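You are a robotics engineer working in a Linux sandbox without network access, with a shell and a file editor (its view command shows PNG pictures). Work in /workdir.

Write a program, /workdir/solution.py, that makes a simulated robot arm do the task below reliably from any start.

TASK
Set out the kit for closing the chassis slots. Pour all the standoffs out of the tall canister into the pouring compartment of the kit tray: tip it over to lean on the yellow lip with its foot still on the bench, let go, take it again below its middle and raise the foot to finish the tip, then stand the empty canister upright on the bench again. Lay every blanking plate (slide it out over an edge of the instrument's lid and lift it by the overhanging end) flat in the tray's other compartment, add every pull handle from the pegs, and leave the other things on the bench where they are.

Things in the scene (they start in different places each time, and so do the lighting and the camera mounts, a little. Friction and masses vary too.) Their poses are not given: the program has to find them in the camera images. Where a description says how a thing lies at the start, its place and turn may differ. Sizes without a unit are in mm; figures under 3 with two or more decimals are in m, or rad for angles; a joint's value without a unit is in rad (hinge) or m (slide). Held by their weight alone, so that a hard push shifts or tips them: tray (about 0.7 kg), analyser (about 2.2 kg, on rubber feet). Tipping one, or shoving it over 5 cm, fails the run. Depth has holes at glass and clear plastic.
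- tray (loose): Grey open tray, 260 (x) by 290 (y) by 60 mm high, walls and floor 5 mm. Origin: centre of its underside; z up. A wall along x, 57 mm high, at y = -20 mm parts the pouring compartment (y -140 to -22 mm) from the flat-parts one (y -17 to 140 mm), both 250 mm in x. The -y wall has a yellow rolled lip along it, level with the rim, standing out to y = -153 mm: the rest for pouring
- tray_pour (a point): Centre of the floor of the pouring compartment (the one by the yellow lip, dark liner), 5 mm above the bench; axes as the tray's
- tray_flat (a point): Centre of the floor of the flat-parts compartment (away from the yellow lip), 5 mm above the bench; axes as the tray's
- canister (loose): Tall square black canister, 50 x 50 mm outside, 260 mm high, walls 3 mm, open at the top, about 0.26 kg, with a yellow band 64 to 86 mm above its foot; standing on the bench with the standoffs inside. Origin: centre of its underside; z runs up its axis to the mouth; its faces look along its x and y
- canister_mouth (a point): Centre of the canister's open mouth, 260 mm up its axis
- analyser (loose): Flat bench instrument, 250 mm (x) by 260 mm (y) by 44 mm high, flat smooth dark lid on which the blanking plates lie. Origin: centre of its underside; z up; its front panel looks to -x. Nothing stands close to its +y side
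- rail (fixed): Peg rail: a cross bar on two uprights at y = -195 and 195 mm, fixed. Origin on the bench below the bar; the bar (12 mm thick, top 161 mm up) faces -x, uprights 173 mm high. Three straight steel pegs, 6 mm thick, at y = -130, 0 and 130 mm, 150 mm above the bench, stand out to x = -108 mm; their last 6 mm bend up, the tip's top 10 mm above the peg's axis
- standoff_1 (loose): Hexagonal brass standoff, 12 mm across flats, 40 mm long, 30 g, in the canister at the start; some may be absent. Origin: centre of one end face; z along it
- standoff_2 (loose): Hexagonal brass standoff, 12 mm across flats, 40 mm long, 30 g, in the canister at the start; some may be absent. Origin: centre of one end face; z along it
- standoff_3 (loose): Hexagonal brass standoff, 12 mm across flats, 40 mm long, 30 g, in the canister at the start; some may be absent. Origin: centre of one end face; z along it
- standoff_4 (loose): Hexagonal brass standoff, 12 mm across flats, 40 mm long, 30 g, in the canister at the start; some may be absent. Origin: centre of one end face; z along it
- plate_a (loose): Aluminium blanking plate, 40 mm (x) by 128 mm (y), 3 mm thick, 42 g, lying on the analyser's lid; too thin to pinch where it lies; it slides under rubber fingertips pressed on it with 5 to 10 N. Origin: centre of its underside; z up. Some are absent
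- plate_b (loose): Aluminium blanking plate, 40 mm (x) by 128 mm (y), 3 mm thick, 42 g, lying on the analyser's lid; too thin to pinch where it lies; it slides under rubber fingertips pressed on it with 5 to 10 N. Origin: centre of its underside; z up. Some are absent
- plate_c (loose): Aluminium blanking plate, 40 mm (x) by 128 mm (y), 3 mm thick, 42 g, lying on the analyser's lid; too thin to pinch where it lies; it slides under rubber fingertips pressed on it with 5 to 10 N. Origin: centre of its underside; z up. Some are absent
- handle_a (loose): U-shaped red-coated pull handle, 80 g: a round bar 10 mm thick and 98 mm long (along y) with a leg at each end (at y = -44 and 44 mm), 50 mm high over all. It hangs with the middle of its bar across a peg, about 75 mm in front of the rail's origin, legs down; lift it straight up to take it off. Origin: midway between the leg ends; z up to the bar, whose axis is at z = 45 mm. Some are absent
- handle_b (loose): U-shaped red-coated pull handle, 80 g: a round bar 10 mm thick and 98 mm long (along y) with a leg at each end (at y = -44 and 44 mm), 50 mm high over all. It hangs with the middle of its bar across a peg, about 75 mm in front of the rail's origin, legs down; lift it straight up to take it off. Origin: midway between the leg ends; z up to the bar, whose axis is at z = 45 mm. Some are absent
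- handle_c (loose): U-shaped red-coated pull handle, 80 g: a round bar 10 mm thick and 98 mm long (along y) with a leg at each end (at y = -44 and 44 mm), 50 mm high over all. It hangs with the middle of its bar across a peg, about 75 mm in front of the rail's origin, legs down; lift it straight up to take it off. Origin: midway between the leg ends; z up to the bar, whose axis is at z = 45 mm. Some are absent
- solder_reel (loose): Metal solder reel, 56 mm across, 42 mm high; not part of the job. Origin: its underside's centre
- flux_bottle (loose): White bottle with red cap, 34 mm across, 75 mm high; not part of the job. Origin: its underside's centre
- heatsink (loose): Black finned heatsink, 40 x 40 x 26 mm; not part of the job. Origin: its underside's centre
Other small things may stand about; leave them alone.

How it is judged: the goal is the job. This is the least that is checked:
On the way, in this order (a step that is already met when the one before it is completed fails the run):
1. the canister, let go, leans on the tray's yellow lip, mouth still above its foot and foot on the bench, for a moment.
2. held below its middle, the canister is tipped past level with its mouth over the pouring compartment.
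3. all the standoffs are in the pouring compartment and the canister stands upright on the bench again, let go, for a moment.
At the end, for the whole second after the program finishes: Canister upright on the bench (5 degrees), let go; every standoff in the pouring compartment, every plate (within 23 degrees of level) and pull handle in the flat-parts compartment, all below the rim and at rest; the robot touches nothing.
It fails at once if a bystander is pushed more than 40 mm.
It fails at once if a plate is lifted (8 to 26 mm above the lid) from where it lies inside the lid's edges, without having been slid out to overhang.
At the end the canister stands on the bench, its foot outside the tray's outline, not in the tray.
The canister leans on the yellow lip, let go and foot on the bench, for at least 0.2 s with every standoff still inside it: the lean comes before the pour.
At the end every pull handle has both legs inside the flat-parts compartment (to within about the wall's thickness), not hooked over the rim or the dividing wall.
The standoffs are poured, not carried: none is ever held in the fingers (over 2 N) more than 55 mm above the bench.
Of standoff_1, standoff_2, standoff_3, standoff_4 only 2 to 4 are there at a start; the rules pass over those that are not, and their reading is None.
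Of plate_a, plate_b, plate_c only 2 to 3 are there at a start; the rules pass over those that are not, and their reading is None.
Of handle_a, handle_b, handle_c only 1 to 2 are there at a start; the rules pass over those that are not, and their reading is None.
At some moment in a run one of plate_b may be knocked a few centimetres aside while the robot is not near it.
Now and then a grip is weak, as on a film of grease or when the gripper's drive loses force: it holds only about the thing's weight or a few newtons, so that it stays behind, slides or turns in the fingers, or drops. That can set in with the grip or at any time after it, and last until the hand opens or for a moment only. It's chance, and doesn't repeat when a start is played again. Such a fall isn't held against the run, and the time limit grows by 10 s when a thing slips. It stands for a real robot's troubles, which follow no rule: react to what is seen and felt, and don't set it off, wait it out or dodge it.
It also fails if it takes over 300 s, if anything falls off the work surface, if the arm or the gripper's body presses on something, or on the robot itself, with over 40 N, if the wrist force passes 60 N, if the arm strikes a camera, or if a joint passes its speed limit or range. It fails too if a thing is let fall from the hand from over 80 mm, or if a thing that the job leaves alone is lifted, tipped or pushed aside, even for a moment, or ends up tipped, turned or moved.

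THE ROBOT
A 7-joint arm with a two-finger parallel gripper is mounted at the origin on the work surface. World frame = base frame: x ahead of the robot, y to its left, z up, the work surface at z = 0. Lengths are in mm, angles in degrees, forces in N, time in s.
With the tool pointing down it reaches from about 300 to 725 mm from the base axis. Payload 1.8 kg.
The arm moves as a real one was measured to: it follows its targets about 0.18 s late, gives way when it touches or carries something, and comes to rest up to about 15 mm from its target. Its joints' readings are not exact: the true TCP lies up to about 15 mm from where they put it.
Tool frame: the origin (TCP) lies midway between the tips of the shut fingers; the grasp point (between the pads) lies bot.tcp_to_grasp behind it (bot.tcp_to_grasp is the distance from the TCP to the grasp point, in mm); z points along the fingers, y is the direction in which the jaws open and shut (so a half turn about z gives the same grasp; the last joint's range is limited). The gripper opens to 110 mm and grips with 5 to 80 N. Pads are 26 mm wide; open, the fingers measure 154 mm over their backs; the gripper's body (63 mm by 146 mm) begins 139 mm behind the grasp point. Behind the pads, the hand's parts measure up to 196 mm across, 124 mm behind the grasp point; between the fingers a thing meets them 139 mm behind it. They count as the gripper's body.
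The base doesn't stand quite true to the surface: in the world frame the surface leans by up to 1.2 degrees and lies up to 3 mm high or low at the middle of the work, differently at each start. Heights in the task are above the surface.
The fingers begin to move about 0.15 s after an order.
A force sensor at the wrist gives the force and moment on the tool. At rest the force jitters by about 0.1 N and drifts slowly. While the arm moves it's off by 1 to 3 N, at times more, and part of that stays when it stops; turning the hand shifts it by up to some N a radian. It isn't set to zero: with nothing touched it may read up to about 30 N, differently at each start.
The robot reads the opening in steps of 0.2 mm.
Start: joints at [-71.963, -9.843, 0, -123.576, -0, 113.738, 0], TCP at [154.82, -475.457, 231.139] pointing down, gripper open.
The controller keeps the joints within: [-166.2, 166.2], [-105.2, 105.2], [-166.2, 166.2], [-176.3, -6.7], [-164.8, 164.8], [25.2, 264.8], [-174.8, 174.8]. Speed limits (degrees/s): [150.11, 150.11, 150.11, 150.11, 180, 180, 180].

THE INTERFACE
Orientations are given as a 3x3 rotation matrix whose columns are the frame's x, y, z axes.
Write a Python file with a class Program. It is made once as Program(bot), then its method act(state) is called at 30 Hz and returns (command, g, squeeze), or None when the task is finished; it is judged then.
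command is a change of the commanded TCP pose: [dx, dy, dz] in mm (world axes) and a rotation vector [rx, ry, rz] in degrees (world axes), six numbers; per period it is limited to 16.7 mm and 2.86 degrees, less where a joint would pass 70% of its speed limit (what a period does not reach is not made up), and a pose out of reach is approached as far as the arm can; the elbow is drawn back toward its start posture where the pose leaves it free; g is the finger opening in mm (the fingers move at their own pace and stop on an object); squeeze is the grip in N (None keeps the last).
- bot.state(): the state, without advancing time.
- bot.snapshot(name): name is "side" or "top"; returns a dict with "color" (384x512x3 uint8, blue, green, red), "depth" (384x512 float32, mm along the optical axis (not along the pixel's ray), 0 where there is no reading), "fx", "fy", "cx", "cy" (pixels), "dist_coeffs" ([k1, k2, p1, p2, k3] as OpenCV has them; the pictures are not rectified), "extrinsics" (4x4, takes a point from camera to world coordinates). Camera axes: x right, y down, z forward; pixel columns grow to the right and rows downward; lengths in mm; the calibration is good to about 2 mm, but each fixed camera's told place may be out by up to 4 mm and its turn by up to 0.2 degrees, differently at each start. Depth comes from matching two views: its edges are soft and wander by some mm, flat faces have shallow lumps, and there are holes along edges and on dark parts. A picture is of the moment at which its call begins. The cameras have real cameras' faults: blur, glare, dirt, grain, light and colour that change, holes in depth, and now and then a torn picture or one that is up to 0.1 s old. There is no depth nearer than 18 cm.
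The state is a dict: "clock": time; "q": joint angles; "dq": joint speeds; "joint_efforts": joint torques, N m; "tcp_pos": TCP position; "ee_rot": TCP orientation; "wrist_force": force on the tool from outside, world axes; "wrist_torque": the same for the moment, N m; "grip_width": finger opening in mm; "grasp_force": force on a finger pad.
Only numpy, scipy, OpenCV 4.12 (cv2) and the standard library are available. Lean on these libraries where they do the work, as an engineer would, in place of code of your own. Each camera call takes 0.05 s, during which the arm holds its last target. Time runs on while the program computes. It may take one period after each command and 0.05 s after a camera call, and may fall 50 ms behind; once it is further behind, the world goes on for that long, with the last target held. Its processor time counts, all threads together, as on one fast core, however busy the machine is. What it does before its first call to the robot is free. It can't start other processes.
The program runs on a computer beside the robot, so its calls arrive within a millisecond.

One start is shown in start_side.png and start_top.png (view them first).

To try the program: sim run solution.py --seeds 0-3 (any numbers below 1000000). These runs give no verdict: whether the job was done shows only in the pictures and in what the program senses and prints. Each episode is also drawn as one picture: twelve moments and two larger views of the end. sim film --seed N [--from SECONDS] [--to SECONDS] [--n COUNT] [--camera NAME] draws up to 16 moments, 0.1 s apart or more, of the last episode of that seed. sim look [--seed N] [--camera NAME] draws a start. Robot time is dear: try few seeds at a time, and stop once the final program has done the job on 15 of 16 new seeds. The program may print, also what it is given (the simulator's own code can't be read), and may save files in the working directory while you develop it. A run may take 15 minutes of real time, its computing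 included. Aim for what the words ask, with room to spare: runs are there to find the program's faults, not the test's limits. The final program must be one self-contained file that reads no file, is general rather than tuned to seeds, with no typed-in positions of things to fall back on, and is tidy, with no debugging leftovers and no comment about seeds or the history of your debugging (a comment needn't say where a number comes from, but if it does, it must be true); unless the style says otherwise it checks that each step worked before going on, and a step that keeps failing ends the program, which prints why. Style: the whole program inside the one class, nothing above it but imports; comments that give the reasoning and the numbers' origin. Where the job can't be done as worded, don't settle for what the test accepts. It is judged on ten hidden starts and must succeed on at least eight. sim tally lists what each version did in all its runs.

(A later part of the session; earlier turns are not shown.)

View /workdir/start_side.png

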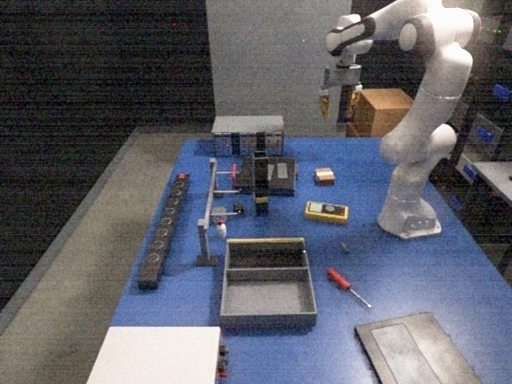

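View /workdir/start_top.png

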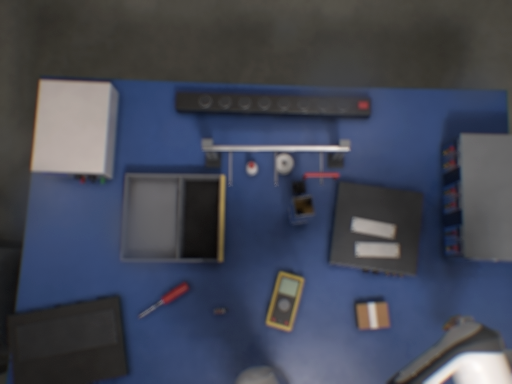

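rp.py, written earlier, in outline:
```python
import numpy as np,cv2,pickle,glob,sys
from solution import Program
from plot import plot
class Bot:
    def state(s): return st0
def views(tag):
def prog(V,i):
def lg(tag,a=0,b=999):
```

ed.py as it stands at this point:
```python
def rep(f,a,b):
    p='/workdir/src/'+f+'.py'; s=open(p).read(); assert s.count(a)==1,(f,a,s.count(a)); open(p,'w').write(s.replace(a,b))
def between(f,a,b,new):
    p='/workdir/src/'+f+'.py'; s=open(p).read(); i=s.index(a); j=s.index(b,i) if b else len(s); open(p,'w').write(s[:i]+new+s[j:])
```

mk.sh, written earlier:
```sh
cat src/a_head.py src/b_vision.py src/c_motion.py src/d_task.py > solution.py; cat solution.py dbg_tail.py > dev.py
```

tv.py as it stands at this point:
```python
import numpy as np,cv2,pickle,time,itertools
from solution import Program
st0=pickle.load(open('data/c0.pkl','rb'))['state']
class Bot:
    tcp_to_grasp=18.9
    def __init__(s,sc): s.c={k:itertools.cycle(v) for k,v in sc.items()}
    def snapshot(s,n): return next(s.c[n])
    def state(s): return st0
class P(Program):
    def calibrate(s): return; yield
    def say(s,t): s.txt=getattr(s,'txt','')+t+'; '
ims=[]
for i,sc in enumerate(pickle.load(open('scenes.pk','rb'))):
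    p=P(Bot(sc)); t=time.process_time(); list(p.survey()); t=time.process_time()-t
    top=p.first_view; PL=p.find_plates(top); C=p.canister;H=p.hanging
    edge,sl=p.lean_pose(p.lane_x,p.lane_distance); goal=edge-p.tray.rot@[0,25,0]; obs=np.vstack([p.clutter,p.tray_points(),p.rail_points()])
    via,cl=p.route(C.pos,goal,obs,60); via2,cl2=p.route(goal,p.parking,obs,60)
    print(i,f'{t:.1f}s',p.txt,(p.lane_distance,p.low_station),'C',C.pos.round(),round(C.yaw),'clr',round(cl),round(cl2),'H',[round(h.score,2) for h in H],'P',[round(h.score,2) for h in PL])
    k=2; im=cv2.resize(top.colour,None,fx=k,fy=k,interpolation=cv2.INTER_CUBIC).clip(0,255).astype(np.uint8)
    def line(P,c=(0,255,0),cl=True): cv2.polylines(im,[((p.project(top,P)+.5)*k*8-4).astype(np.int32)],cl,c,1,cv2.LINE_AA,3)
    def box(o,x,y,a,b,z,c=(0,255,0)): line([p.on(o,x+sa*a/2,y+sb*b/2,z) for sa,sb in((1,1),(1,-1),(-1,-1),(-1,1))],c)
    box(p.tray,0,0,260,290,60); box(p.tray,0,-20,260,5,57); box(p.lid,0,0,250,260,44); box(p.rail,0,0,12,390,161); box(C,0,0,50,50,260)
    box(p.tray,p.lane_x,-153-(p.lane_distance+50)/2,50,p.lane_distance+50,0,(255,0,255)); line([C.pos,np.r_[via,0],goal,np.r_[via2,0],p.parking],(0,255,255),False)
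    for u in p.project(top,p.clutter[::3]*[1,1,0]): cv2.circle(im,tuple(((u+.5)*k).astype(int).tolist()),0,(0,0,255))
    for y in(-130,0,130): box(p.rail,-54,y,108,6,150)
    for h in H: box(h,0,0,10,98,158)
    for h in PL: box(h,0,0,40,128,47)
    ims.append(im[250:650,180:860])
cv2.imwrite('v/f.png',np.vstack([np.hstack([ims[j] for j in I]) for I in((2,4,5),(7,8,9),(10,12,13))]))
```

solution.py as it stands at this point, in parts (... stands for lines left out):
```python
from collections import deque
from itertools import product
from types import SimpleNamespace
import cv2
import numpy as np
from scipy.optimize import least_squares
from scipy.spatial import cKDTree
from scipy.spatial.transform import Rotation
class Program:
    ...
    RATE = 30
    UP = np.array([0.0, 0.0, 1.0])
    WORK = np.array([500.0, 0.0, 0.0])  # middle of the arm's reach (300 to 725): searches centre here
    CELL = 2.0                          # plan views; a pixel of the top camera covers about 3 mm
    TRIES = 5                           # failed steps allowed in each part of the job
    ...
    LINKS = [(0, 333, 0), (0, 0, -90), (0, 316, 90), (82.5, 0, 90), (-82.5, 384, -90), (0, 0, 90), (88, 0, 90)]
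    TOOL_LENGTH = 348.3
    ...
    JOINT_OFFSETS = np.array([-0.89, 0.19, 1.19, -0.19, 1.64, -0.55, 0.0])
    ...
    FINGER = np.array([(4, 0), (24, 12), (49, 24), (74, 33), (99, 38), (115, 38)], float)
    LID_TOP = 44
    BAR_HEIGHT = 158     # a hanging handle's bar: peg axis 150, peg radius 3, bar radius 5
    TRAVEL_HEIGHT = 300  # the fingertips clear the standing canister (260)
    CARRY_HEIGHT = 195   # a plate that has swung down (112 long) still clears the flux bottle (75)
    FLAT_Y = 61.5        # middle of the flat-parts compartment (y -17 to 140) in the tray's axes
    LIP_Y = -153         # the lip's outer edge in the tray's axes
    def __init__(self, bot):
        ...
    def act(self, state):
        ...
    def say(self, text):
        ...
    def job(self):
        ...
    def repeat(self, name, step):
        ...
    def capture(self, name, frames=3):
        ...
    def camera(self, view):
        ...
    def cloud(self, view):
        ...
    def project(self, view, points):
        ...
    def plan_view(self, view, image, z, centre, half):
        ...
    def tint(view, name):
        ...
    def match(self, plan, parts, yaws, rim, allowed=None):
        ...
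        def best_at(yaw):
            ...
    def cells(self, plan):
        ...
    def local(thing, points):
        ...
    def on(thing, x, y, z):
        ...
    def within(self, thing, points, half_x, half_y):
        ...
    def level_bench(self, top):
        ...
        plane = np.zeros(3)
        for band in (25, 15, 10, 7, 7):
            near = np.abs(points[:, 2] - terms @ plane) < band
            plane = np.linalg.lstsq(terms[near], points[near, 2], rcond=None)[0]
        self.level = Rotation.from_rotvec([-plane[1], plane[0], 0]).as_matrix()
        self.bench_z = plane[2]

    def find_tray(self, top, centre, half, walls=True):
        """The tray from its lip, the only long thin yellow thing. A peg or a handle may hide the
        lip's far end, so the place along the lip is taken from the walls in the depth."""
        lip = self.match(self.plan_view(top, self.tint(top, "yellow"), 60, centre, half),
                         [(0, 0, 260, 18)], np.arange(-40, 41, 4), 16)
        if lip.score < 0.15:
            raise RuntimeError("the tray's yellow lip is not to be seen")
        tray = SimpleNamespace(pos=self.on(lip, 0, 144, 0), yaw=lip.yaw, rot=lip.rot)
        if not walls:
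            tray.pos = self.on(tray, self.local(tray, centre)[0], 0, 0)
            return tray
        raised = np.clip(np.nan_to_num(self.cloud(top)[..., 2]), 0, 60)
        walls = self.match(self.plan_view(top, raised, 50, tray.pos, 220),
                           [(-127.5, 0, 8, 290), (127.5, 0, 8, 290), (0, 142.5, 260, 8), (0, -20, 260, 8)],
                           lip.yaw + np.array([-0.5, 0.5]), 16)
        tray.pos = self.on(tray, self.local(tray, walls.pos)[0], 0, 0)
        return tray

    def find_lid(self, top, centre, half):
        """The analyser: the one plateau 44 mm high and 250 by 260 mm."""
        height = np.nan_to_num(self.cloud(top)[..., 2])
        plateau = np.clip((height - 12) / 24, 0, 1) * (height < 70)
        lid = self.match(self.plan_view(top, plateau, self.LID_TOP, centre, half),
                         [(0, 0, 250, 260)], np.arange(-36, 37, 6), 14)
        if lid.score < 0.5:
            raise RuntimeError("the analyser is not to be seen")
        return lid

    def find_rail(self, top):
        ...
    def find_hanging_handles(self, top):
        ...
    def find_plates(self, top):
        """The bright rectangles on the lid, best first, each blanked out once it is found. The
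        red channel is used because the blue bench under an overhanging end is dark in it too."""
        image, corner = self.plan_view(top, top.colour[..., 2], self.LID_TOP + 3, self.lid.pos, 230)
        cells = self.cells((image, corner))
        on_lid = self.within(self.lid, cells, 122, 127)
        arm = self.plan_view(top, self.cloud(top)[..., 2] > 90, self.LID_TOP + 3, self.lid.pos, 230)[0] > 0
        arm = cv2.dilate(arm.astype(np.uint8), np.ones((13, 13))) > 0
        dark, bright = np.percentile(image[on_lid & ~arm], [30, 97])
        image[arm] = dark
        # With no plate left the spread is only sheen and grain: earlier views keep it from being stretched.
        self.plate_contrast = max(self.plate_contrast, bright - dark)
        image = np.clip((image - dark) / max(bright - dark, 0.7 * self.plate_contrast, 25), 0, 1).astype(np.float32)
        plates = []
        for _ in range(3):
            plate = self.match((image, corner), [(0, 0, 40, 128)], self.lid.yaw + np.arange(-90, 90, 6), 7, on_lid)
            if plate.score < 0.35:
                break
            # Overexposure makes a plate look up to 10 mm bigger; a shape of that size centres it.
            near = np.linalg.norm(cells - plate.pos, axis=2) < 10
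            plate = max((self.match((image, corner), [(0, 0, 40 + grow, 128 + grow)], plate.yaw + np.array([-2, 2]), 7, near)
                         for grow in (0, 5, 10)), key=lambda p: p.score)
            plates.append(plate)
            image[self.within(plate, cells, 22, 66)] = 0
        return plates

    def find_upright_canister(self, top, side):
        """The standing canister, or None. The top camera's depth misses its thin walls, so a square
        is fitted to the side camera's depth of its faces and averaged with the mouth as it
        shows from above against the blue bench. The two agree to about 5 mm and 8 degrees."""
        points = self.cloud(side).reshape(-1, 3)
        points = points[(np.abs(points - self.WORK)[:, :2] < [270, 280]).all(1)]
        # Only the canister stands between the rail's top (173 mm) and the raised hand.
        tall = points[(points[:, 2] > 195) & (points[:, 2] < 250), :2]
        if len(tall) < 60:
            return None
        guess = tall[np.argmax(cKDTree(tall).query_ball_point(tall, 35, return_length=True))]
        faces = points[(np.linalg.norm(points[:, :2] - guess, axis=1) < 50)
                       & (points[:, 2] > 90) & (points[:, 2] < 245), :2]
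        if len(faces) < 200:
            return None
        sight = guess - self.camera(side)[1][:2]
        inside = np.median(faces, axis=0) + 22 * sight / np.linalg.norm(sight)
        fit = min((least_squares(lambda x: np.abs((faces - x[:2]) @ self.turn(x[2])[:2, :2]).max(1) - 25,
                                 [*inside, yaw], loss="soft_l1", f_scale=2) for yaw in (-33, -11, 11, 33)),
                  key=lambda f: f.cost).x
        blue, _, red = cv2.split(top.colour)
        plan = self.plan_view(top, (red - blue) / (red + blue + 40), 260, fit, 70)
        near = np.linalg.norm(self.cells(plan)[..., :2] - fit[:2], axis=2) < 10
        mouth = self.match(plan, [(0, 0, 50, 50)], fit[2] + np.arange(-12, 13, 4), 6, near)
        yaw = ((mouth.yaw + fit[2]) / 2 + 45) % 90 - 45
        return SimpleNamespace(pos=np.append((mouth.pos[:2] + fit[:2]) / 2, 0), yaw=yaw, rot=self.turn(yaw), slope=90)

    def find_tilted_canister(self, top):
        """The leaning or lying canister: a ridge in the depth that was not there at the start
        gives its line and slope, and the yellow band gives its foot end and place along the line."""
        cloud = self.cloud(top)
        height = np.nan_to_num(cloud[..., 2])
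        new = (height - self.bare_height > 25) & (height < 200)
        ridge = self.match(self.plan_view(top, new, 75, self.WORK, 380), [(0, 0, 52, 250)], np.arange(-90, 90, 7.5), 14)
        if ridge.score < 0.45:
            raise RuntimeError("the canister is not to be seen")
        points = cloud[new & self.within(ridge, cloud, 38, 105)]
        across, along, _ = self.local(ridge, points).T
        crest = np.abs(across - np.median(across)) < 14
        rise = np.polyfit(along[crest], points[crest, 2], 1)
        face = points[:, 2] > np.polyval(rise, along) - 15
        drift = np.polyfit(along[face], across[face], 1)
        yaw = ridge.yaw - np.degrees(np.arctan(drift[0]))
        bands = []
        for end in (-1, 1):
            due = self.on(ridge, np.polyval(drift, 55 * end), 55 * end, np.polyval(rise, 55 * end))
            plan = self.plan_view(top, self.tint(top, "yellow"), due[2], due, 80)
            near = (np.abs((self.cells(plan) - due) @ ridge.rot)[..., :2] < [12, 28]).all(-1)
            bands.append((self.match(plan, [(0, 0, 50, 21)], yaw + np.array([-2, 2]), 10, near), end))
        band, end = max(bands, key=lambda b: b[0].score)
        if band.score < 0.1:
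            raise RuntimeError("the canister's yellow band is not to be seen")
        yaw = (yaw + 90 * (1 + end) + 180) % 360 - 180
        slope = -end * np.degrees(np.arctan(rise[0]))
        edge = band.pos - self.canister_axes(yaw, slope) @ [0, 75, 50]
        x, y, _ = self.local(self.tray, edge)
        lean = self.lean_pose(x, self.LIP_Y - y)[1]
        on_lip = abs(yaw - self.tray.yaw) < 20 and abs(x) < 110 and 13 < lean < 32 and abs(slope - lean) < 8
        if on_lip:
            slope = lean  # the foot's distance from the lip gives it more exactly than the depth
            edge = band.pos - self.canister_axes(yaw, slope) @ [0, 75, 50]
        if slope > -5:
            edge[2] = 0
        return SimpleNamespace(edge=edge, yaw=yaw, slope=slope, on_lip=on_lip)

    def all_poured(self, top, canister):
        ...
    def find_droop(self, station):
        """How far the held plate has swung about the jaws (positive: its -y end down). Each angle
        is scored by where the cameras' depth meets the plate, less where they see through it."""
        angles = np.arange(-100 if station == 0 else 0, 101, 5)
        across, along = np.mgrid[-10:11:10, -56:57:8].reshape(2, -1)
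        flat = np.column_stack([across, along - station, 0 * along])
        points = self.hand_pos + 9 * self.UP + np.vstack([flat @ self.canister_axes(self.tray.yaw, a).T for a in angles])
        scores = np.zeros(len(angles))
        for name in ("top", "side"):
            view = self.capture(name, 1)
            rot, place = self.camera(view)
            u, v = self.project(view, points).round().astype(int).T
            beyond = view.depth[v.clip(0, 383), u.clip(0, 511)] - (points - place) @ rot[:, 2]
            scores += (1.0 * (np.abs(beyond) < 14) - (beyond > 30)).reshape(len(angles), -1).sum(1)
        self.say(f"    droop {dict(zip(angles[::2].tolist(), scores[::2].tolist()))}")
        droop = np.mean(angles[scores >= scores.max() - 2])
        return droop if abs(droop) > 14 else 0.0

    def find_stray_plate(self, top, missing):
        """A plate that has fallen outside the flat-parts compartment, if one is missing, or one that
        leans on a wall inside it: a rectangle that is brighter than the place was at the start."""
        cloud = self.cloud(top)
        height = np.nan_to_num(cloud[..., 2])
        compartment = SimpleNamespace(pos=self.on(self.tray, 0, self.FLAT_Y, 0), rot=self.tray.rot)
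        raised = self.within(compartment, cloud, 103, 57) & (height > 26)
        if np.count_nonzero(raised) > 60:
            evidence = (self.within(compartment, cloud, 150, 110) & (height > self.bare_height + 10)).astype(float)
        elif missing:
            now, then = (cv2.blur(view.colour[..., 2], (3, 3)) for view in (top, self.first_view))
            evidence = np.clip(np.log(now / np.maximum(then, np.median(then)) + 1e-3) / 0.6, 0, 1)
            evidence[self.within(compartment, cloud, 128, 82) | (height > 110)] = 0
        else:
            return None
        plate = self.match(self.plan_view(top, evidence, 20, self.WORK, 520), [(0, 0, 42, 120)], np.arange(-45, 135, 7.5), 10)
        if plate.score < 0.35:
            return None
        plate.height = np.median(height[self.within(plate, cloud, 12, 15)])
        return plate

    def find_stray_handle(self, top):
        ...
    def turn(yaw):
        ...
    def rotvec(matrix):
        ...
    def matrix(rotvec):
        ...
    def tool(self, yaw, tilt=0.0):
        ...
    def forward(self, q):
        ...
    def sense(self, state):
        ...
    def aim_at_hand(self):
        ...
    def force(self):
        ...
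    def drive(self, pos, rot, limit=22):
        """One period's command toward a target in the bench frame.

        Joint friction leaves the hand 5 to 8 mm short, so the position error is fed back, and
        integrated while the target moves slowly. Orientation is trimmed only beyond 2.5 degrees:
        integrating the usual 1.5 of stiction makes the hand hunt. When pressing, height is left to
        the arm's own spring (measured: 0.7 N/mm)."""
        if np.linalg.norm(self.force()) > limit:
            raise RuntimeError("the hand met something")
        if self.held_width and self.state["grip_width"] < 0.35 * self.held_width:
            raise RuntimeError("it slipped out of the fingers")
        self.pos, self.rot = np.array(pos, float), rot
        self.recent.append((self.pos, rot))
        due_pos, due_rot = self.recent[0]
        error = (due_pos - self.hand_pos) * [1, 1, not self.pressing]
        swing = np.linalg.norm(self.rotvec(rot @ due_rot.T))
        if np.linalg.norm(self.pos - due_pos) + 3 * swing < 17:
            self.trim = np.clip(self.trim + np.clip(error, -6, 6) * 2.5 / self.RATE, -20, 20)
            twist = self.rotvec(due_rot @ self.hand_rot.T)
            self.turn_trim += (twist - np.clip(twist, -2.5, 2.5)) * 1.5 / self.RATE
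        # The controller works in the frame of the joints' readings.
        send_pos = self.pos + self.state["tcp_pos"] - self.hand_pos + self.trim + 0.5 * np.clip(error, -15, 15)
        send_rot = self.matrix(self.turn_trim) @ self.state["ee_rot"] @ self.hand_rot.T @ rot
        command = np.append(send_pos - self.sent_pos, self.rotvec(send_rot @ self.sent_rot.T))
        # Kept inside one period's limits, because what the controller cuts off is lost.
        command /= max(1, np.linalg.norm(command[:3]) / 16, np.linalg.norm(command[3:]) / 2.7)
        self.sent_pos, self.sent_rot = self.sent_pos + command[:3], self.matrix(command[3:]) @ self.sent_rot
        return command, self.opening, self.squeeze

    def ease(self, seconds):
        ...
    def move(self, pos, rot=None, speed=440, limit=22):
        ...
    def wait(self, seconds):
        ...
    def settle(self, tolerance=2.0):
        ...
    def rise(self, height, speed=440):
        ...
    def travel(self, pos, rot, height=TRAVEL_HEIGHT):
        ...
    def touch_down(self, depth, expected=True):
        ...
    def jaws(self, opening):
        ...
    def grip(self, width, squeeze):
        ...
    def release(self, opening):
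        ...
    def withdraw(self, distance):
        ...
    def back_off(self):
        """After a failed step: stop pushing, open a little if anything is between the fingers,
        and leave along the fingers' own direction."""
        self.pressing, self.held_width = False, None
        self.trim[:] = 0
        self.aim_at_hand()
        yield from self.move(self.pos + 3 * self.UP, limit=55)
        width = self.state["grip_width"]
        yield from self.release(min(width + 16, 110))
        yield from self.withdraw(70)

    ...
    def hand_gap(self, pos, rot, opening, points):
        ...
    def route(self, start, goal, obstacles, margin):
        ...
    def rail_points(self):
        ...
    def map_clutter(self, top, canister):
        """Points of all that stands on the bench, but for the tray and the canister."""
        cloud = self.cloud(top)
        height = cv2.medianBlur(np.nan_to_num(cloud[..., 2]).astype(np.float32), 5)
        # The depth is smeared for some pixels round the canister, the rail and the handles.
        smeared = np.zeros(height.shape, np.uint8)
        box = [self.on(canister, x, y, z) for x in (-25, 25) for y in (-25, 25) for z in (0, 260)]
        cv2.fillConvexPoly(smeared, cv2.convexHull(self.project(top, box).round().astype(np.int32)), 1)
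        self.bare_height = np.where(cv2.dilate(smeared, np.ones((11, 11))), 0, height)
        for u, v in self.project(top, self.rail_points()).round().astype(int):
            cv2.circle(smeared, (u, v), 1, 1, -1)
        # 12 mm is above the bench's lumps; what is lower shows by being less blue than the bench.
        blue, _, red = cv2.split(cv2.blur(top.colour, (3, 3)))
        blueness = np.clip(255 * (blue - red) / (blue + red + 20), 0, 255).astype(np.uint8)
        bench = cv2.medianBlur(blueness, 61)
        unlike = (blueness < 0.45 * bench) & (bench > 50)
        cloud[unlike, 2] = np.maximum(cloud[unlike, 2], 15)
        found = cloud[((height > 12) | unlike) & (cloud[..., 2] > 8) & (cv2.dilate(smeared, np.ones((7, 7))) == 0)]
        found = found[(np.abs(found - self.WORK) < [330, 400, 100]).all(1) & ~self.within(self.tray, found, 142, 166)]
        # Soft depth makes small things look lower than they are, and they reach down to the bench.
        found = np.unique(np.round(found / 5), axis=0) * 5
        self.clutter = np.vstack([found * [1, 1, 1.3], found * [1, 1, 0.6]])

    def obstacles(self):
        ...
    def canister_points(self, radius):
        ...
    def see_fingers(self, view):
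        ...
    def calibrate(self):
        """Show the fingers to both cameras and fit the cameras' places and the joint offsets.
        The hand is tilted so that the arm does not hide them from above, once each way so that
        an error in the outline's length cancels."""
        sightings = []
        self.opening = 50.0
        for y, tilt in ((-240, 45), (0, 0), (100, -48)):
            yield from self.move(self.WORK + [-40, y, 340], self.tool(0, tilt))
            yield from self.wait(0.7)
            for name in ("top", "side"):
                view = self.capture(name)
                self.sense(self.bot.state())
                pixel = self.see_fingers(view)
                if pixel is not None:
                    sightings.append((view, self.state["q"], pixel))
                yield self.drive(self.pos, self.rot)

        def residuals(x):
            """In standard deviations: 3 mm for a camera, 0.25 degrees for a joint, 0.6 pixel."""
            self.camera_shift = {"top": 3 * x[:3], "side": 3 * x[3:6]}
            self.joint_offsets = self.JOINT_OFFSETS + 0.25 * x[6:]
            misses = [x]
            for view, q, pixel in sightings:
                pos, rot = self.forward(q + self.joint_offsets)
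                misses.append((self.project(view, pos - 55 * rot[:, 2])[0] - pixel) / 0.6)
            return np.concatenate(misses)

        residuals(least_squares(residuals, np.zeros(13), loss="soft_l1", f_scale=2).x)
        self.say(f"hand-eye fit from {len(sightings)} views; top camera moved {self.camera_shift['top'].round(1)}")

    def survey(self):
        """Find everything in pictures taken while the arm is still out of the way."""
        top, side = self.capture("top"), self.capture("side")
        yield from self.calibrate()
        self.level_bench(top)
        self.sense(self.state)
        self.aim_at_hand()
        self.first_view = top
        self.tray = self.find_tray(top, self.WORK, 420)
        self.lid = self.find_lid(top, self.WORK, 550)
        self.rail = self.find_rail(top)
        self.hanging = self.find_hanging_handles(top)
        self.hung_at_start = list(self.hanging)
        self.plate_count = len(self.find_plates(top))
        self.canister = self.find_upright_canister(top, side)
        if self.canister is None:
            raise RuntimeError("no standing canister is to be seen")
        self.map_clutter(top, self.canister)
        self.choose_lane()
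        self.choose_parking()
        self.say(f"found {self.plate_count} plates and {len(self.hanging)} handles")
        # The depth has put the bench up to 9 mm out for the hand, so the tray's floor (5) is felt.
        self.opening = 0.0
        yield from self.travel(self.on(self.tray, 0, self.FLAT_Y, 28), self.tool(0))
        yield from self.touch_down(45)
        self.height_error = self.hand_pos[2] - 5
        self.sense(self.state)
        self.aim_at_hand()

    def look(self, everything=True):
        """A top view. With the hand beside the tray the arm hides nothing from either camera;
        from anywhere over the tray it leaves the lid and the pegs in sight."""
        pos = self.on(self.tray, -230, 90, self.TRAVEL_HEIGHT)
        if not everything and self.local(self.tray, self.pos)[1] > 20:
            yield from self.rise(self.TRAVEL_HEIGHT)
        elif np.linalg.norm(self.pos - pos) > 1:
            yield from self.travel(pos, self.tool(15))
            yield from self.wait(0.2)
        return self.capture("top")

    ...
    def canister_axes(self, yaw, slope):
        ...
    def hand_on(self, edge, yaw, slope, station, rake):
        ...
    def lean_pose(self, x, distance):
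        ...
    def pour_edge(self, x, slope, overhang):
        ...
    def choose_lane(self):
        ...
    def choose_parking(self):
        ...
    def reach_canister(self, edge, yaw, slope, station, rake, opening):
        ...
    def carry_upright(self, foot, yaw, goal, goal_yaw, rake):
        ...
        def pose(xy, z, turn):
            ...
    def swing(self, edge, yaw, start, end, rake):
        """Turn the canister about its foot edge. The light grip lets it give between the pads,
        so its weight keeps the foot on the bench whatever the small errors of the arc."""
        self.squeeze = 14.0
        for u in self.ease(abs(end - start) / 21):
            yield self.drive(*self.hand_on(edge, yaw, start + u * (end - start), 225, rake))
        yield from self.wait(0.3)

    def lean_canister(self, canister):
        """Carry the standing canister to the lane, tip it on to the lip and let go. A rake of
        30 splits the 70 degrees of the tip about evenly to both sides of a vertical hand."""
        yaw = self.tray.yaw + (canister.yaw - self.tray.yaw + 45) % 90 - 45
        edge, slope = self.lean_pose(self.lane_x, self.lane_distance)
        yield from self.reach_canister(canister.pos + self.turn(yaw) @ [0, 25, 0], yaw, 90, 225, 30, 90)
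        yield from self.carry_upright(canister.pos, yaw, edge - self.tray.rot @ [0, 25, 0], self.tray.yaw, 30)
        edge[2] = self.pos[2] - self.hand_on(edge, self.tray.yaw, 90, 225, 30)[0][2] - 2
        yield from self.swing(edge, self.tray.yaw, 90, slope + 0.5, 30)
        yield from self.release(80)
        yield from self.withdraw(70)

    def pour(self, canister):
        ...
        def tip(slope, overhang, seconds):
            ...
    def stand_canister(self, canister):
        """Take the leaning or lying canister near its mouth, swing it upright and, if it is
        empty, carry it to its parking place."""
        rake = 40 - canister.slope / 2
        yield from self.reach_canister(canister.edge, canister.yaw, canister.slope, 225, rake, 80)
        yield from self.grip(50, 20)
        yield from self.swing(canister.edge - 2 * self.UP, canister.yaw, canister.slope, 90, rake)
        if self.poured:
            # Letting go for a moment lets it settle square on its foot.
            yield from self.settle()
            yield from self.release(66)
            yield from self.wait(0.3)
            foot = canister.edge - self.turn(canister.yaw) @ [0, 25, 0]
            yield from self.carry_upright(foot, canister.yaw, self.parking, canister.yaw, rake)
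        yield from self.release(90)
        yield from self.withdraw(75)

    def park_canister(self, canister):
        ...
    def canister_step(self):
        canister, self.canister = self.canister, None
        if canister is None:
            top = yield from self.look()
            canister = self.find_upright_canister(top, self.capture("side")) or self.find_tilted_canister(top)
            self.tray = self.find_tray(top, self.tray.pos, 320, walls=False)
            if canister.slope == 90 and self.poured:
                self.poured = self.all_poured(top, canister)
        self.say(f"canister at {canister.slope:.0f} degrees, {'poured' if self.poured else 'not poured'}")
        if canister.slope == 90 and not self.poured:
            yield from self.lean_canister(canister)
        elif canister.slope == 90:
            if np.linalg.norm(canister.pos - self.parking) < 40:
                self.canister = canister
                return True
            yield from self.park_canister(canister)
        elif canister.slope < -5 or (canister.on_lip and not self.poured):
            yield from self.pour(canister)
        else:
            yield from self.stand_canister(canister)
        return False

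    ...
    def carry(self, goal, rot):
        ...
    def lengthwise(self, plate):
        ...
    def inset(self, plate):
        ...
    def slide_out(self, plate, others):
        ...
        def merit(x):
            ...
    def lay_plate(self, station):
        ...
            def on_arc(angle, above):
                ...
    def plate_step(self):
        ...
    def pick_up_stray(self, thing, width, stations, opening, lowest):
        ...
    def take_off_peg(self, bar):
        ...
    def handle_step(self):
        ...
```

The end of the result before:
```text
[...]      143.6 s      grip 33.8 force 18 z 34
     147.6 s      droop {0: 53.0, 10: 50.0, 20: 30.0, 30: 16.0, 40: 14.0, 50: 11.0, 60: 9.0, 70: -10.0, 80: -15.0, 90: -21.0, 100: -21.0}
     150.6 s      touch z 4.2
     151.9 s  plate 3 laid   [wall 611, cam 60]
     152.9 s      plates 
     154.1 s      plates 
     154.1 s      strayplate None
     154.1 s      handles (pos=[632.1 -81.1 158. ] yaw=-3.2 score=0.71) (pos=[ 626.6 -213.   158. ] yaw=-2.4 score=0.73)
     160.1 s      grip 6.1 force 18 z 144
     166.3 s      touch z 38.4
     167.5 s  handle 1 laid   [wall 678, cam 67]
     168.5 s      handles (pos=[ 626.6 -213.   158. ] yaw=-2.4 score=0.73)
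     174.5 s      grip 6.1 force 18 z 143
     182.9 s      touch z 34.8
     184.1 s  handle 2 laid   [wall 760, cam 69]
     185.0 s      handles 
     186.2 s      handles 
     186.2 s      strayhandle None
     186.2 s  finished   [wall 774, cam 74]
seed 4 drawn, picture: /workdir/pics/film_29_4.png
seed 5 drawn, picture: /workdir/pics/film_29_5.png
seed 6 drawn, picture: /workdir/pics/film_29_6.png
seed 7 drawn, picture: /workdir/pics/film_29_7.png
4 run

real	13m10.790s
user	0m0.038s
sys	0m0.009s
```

```bash
cd /workdir; python3 -c "
from rp import *
sheet('r77722',[8,10,12,13]); lg('r61021',28,113); a=cv2.imread('v/f.png'); sheet('r61021',[8,10,12,14]); b=cv2.imread('v/f.png'); sheet('r14198',[10,12,14,17]); cv2.imwrite('v/f.png',np.vstack([a,b,cv2.imread('v/f.png')]))"; sim film --seed 6 --from 33 --to 51 --n 16
```

View /workdir/v/f.png

View /workdir/v/p.png

```text
picture: /workdir/pics/part_1_6.png
```

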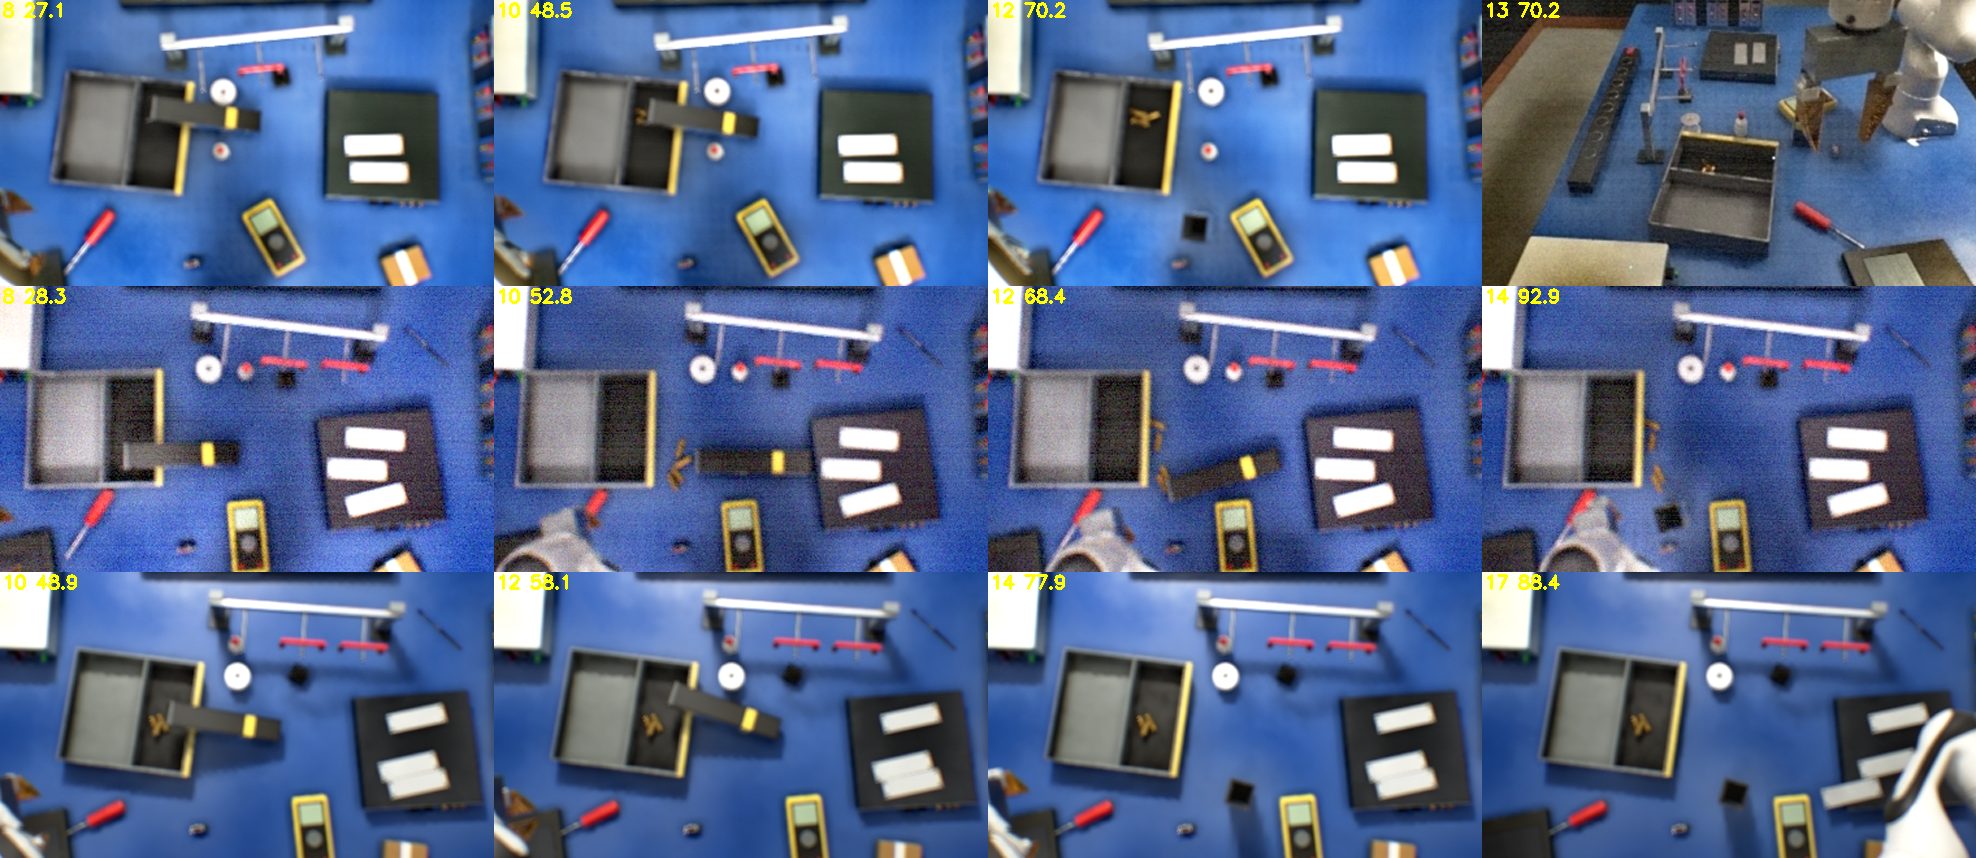

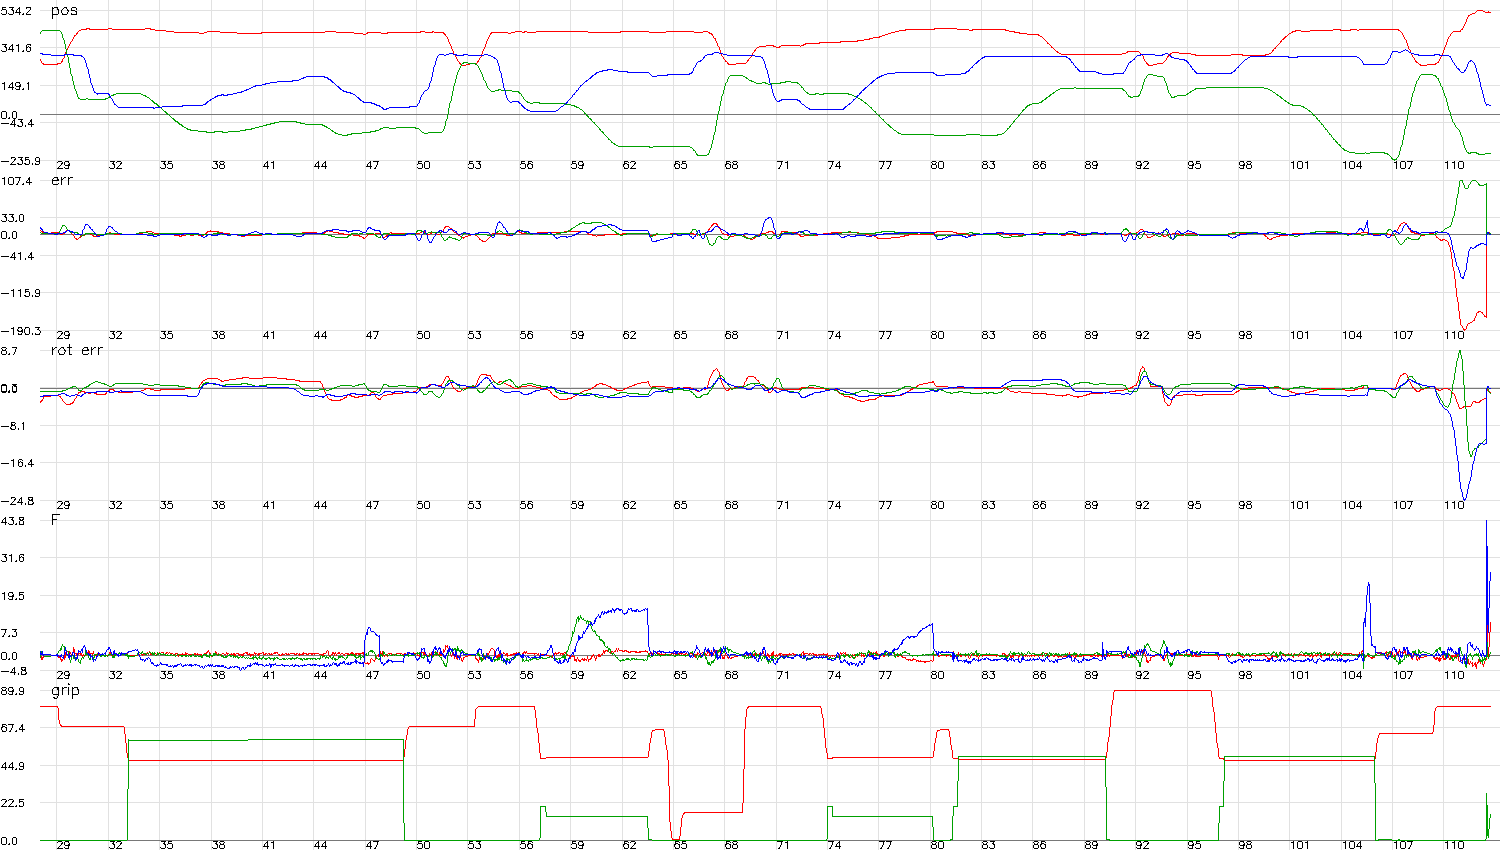

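```bash
cd /workdir; python3 - <<'E'
from ed import *
between('b_vision',"    def find_tray","    def find_lid",'''    def find_tray(self, top):
        """The tray's walls in the depth give its place roughly; the lip then gives it exactly."""
        raised = np.clip(np.nan_to_num(self.cloud(top)[..., 2]), 0, 45) / 45
        walls = self.match(self.plan_view(top, raised, 50, self.WORK, 600),
                           [(-127.5, 0, 10, 290), (127.5, 0, 10, 290), (0, 142.5, 260, 10), (0, -20, 260, 10),
                            (0, -144, 260, 18)], np.arange(-30, 31, 3), 16)
        if walls.score < 0.3:
            raise RuntimeError("the tray is not to be seen")
        self.say(f"    walls {walls.score:.2f}")
        return self.follow_lip(top, walls, 10)

    def follow_lip(self, top, tray, reach):
        """The tray, moved by up to reach to where its yellow lip is seen. Its place along the lip
        is kept, as a peg or a handle may hide one end. Other yellow things are out of reach."""
        due = self.on(tray, 0, self.LIP_Y + 9, 60)
        plan = self.plan_view(top, self.tint(top, "yellow"), 60, due, 190)
        near = (np.abs((self.cells(plan) - due) @ tray.rot)[..., :2] < [3, reach]).all(-1)
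        lip = self.match(plan, [(0, 0, 250, 18)], tray.yaw + np.arange(-4, 5, 2), 10, near)
        self.say(f"    lip {lip.score:.2f} moved {(lip.pos - due) @ tray.rot} {lip.yaw - tray.yaw:.1f}")
        if lip.score < 0.12:
            return tray
        return SimpleNamespace(pos=self.on(lip, 0, -self.LIP_Y - 9, 0), yaw=lip.yaw, rot=lip.rot)

''')
rep('c_motion',"self.find_tray(top, self.WORK, 420)","self.find_tray(top)")
rep('c_motion',"self.find_lid(top, self.WORK, 550)","self.find_lid(top)")
rep('b_vision',"def find_lid(self, top, centre, half)","def find_lid(self, top)")
rep('b_vision',"self.LID_TOP, centre, half)","self.LID_TOP, self.WORK, 560)")
rep('c_motion',"cv2.split(cv2.blur(top.colour, (3, 3)))","cv2.split(cv2.GaussianBlur(top.colour, (0, 0), 1.3))")
rep('c_motion',"        unlike = (blueness < 0.45 * bench) & (bench > 50)\n","        unlike = ((blueness < 0.5 * bench) & (bench > 50)).astype(np.uint8)\n        unlike = cv2.morphologyEx(unlike, cv2.MORPH_OPEN, np.ones((3, 3))) > 0\n")
between('d_task',"            canister = self.find_upright_canister(top, self.capture","            if canister.slope == 90 and self.poured",'''            self.tray = self.follow_lip(top, self.tray, 25)
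            canister = self.find_tilted_canister(top) or self.find_upright_canister(top, self.capture("side"))
            if canister is None:
                raise RuntimeError("it is not to be seen")
''')
rep('b_vision','''            raise RuntimeError("the canister is not to be seen")''',"            return None")
rep('b_vision','''            raise RuntimeError("the canister's yellow band is not to be seen")''',"            return None")
rep('b_vision',"The leaning or lying canister: a ridge","The leaning or lying canister, or None. A ridge")
rep('b_vision',"if plate.score < 0.35:\n            return None","if plate.score < 0.5:\n            return None")
rep('c_motion',"        pos = self.on(self.tray, -230, 90, self.TRAVEL_HEIGHT)\n","        pos = np.array([200, self.tray.pos[1] + 100, self.TRAVEL_HEIGHT])\n")
rep('c_motion','''        for y, tilt in ((-240, 45), (0, 0), (100, -48)):''','''        for y, tilt, names in ((-240, 45, ("top", "side")), (0, 0, ("side",)), (100, -48, ("top",))):''')
rep('c_motion','''            for name in ("top", "side"):
                view = self.capture(name)''','''            for name in names:
                view = self.capture(name)''')
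rep('c_motion',"        self.pos, self.rot = np.array(pos, float), rot\n",'''        if np.linalg.norm(self.recent[0][0] - self.hand_pos) > 55:
            # Out of reach. The controller has dropped what it could not do, so start from the hand.
            self.sent_pos, self.sent_rot = self.state["tcp_pos"], self.state["ee_rot"]
            raise RuntimeError("the arm cannot follow")
        self.pos, self.rot = np.array(pos, float), rot
''')
between('c_motion',"        yield from self.move(self.pos + 3 * self.UP, limit=55)","        yield from self.withdraw(70)",'''        push = self.force()
        if np.linalg.norm(push) > 8:
            yield from self.move(self.pos + 8 * push / np.linalg.norm(push), limit=np.inf)
            yield from self.move(self.pos, limit=np.inf)
        yield from self.release(min(self.state["grip_width"] + 16, 110))
''')
between('d_task',"        for u in self.ease(abs(end - start)","        yield from self.wait(0.3)",'''        free, give = self.force()[2], 0.0
        for u in self.ease(abs(end - start) / 21):
            give += 0.1 * max(self.force()[2] - free - 6, 0)  # the hand rises if it presses with over 6 N
            yield self.drive(*self.hand_on(edge + give * self.UP, yaw, start + u * (end - start), 225, rake))
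''')
E
sh mk.sh; python3 - <<'E'
import pickle,glob
from rp import *
S=pickle.load(open('scenes.pk','rb'))
E
sed -i 's/def say(s,t)/def travel(s,*a): return; yield\n    def touch_down(s,*a): return; yield\n    def say(s,t)/' tv.py; sed -i 's/((2,4,5),(7,8,9),(10,12,13))/((4,6,7),(8,11,13))/' tv.py; python3 tv.py | cut -c1-230; python3 -c "
from rp import *
lg('r14198',52,60)
for t,I in(('r61021',(8,)),('r14198',(8,10,12,14)),('r77722',(8,10,12))):
  V=views(t); p=prog(V,8)
  for i in I: p.follow_lip(V[i][1],p.tray,25); print(p.find_tilted_canister(V[i][1]) is None)
"
```

View /workdir/v/f.png

View /workdir/v/p.png

```text
   0.0 s      lip 0.29 moved [ 1.99824566 -0.08375131  0.        ] -0.4
False
   0.0 s      lip 0.33 moved [-1.9904548 -0.1951658  0.       ] 0.0
False
   0.0 s      lip 0.33 moved [-2.1856206  1.795289   0.       ] 0.0
False
   0.0 s      lip 0.35 moved [-2.1856206  1.795289   0.       ] 0.4
False
   0.0 s      lip 0.46 moved [-2.1856206  1.795289   0.       ] 0.4
True
   0.0 s      lip 0.46 moved [1.9842294  0.25066647 0.        ] 0.0
False
   0.0 s      lip 0.45 moved [1.73356294 2.23489587 0.        ] 0.4
False
   0.0 s      lip 0.59 moved [1.73356294 2.23489587 0.        ] 0.4
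True
Traceback (most recent call last):
  File "/workdir/tv.py", line 18, in <module>
    edge,sl=p.lean_pose(p.lane_x,p.lane_distance); goal=edge-p.tray.rot@[0,25,0]; obs=np.vstack([p.clutter,p.tray_points(),p.rail_points()])
                                                                                                           ^^^^^^^^^^^^^
AttributeError: 'P' object has no attribute 'tray_points'. Did you mean: 'rail_points'?
```

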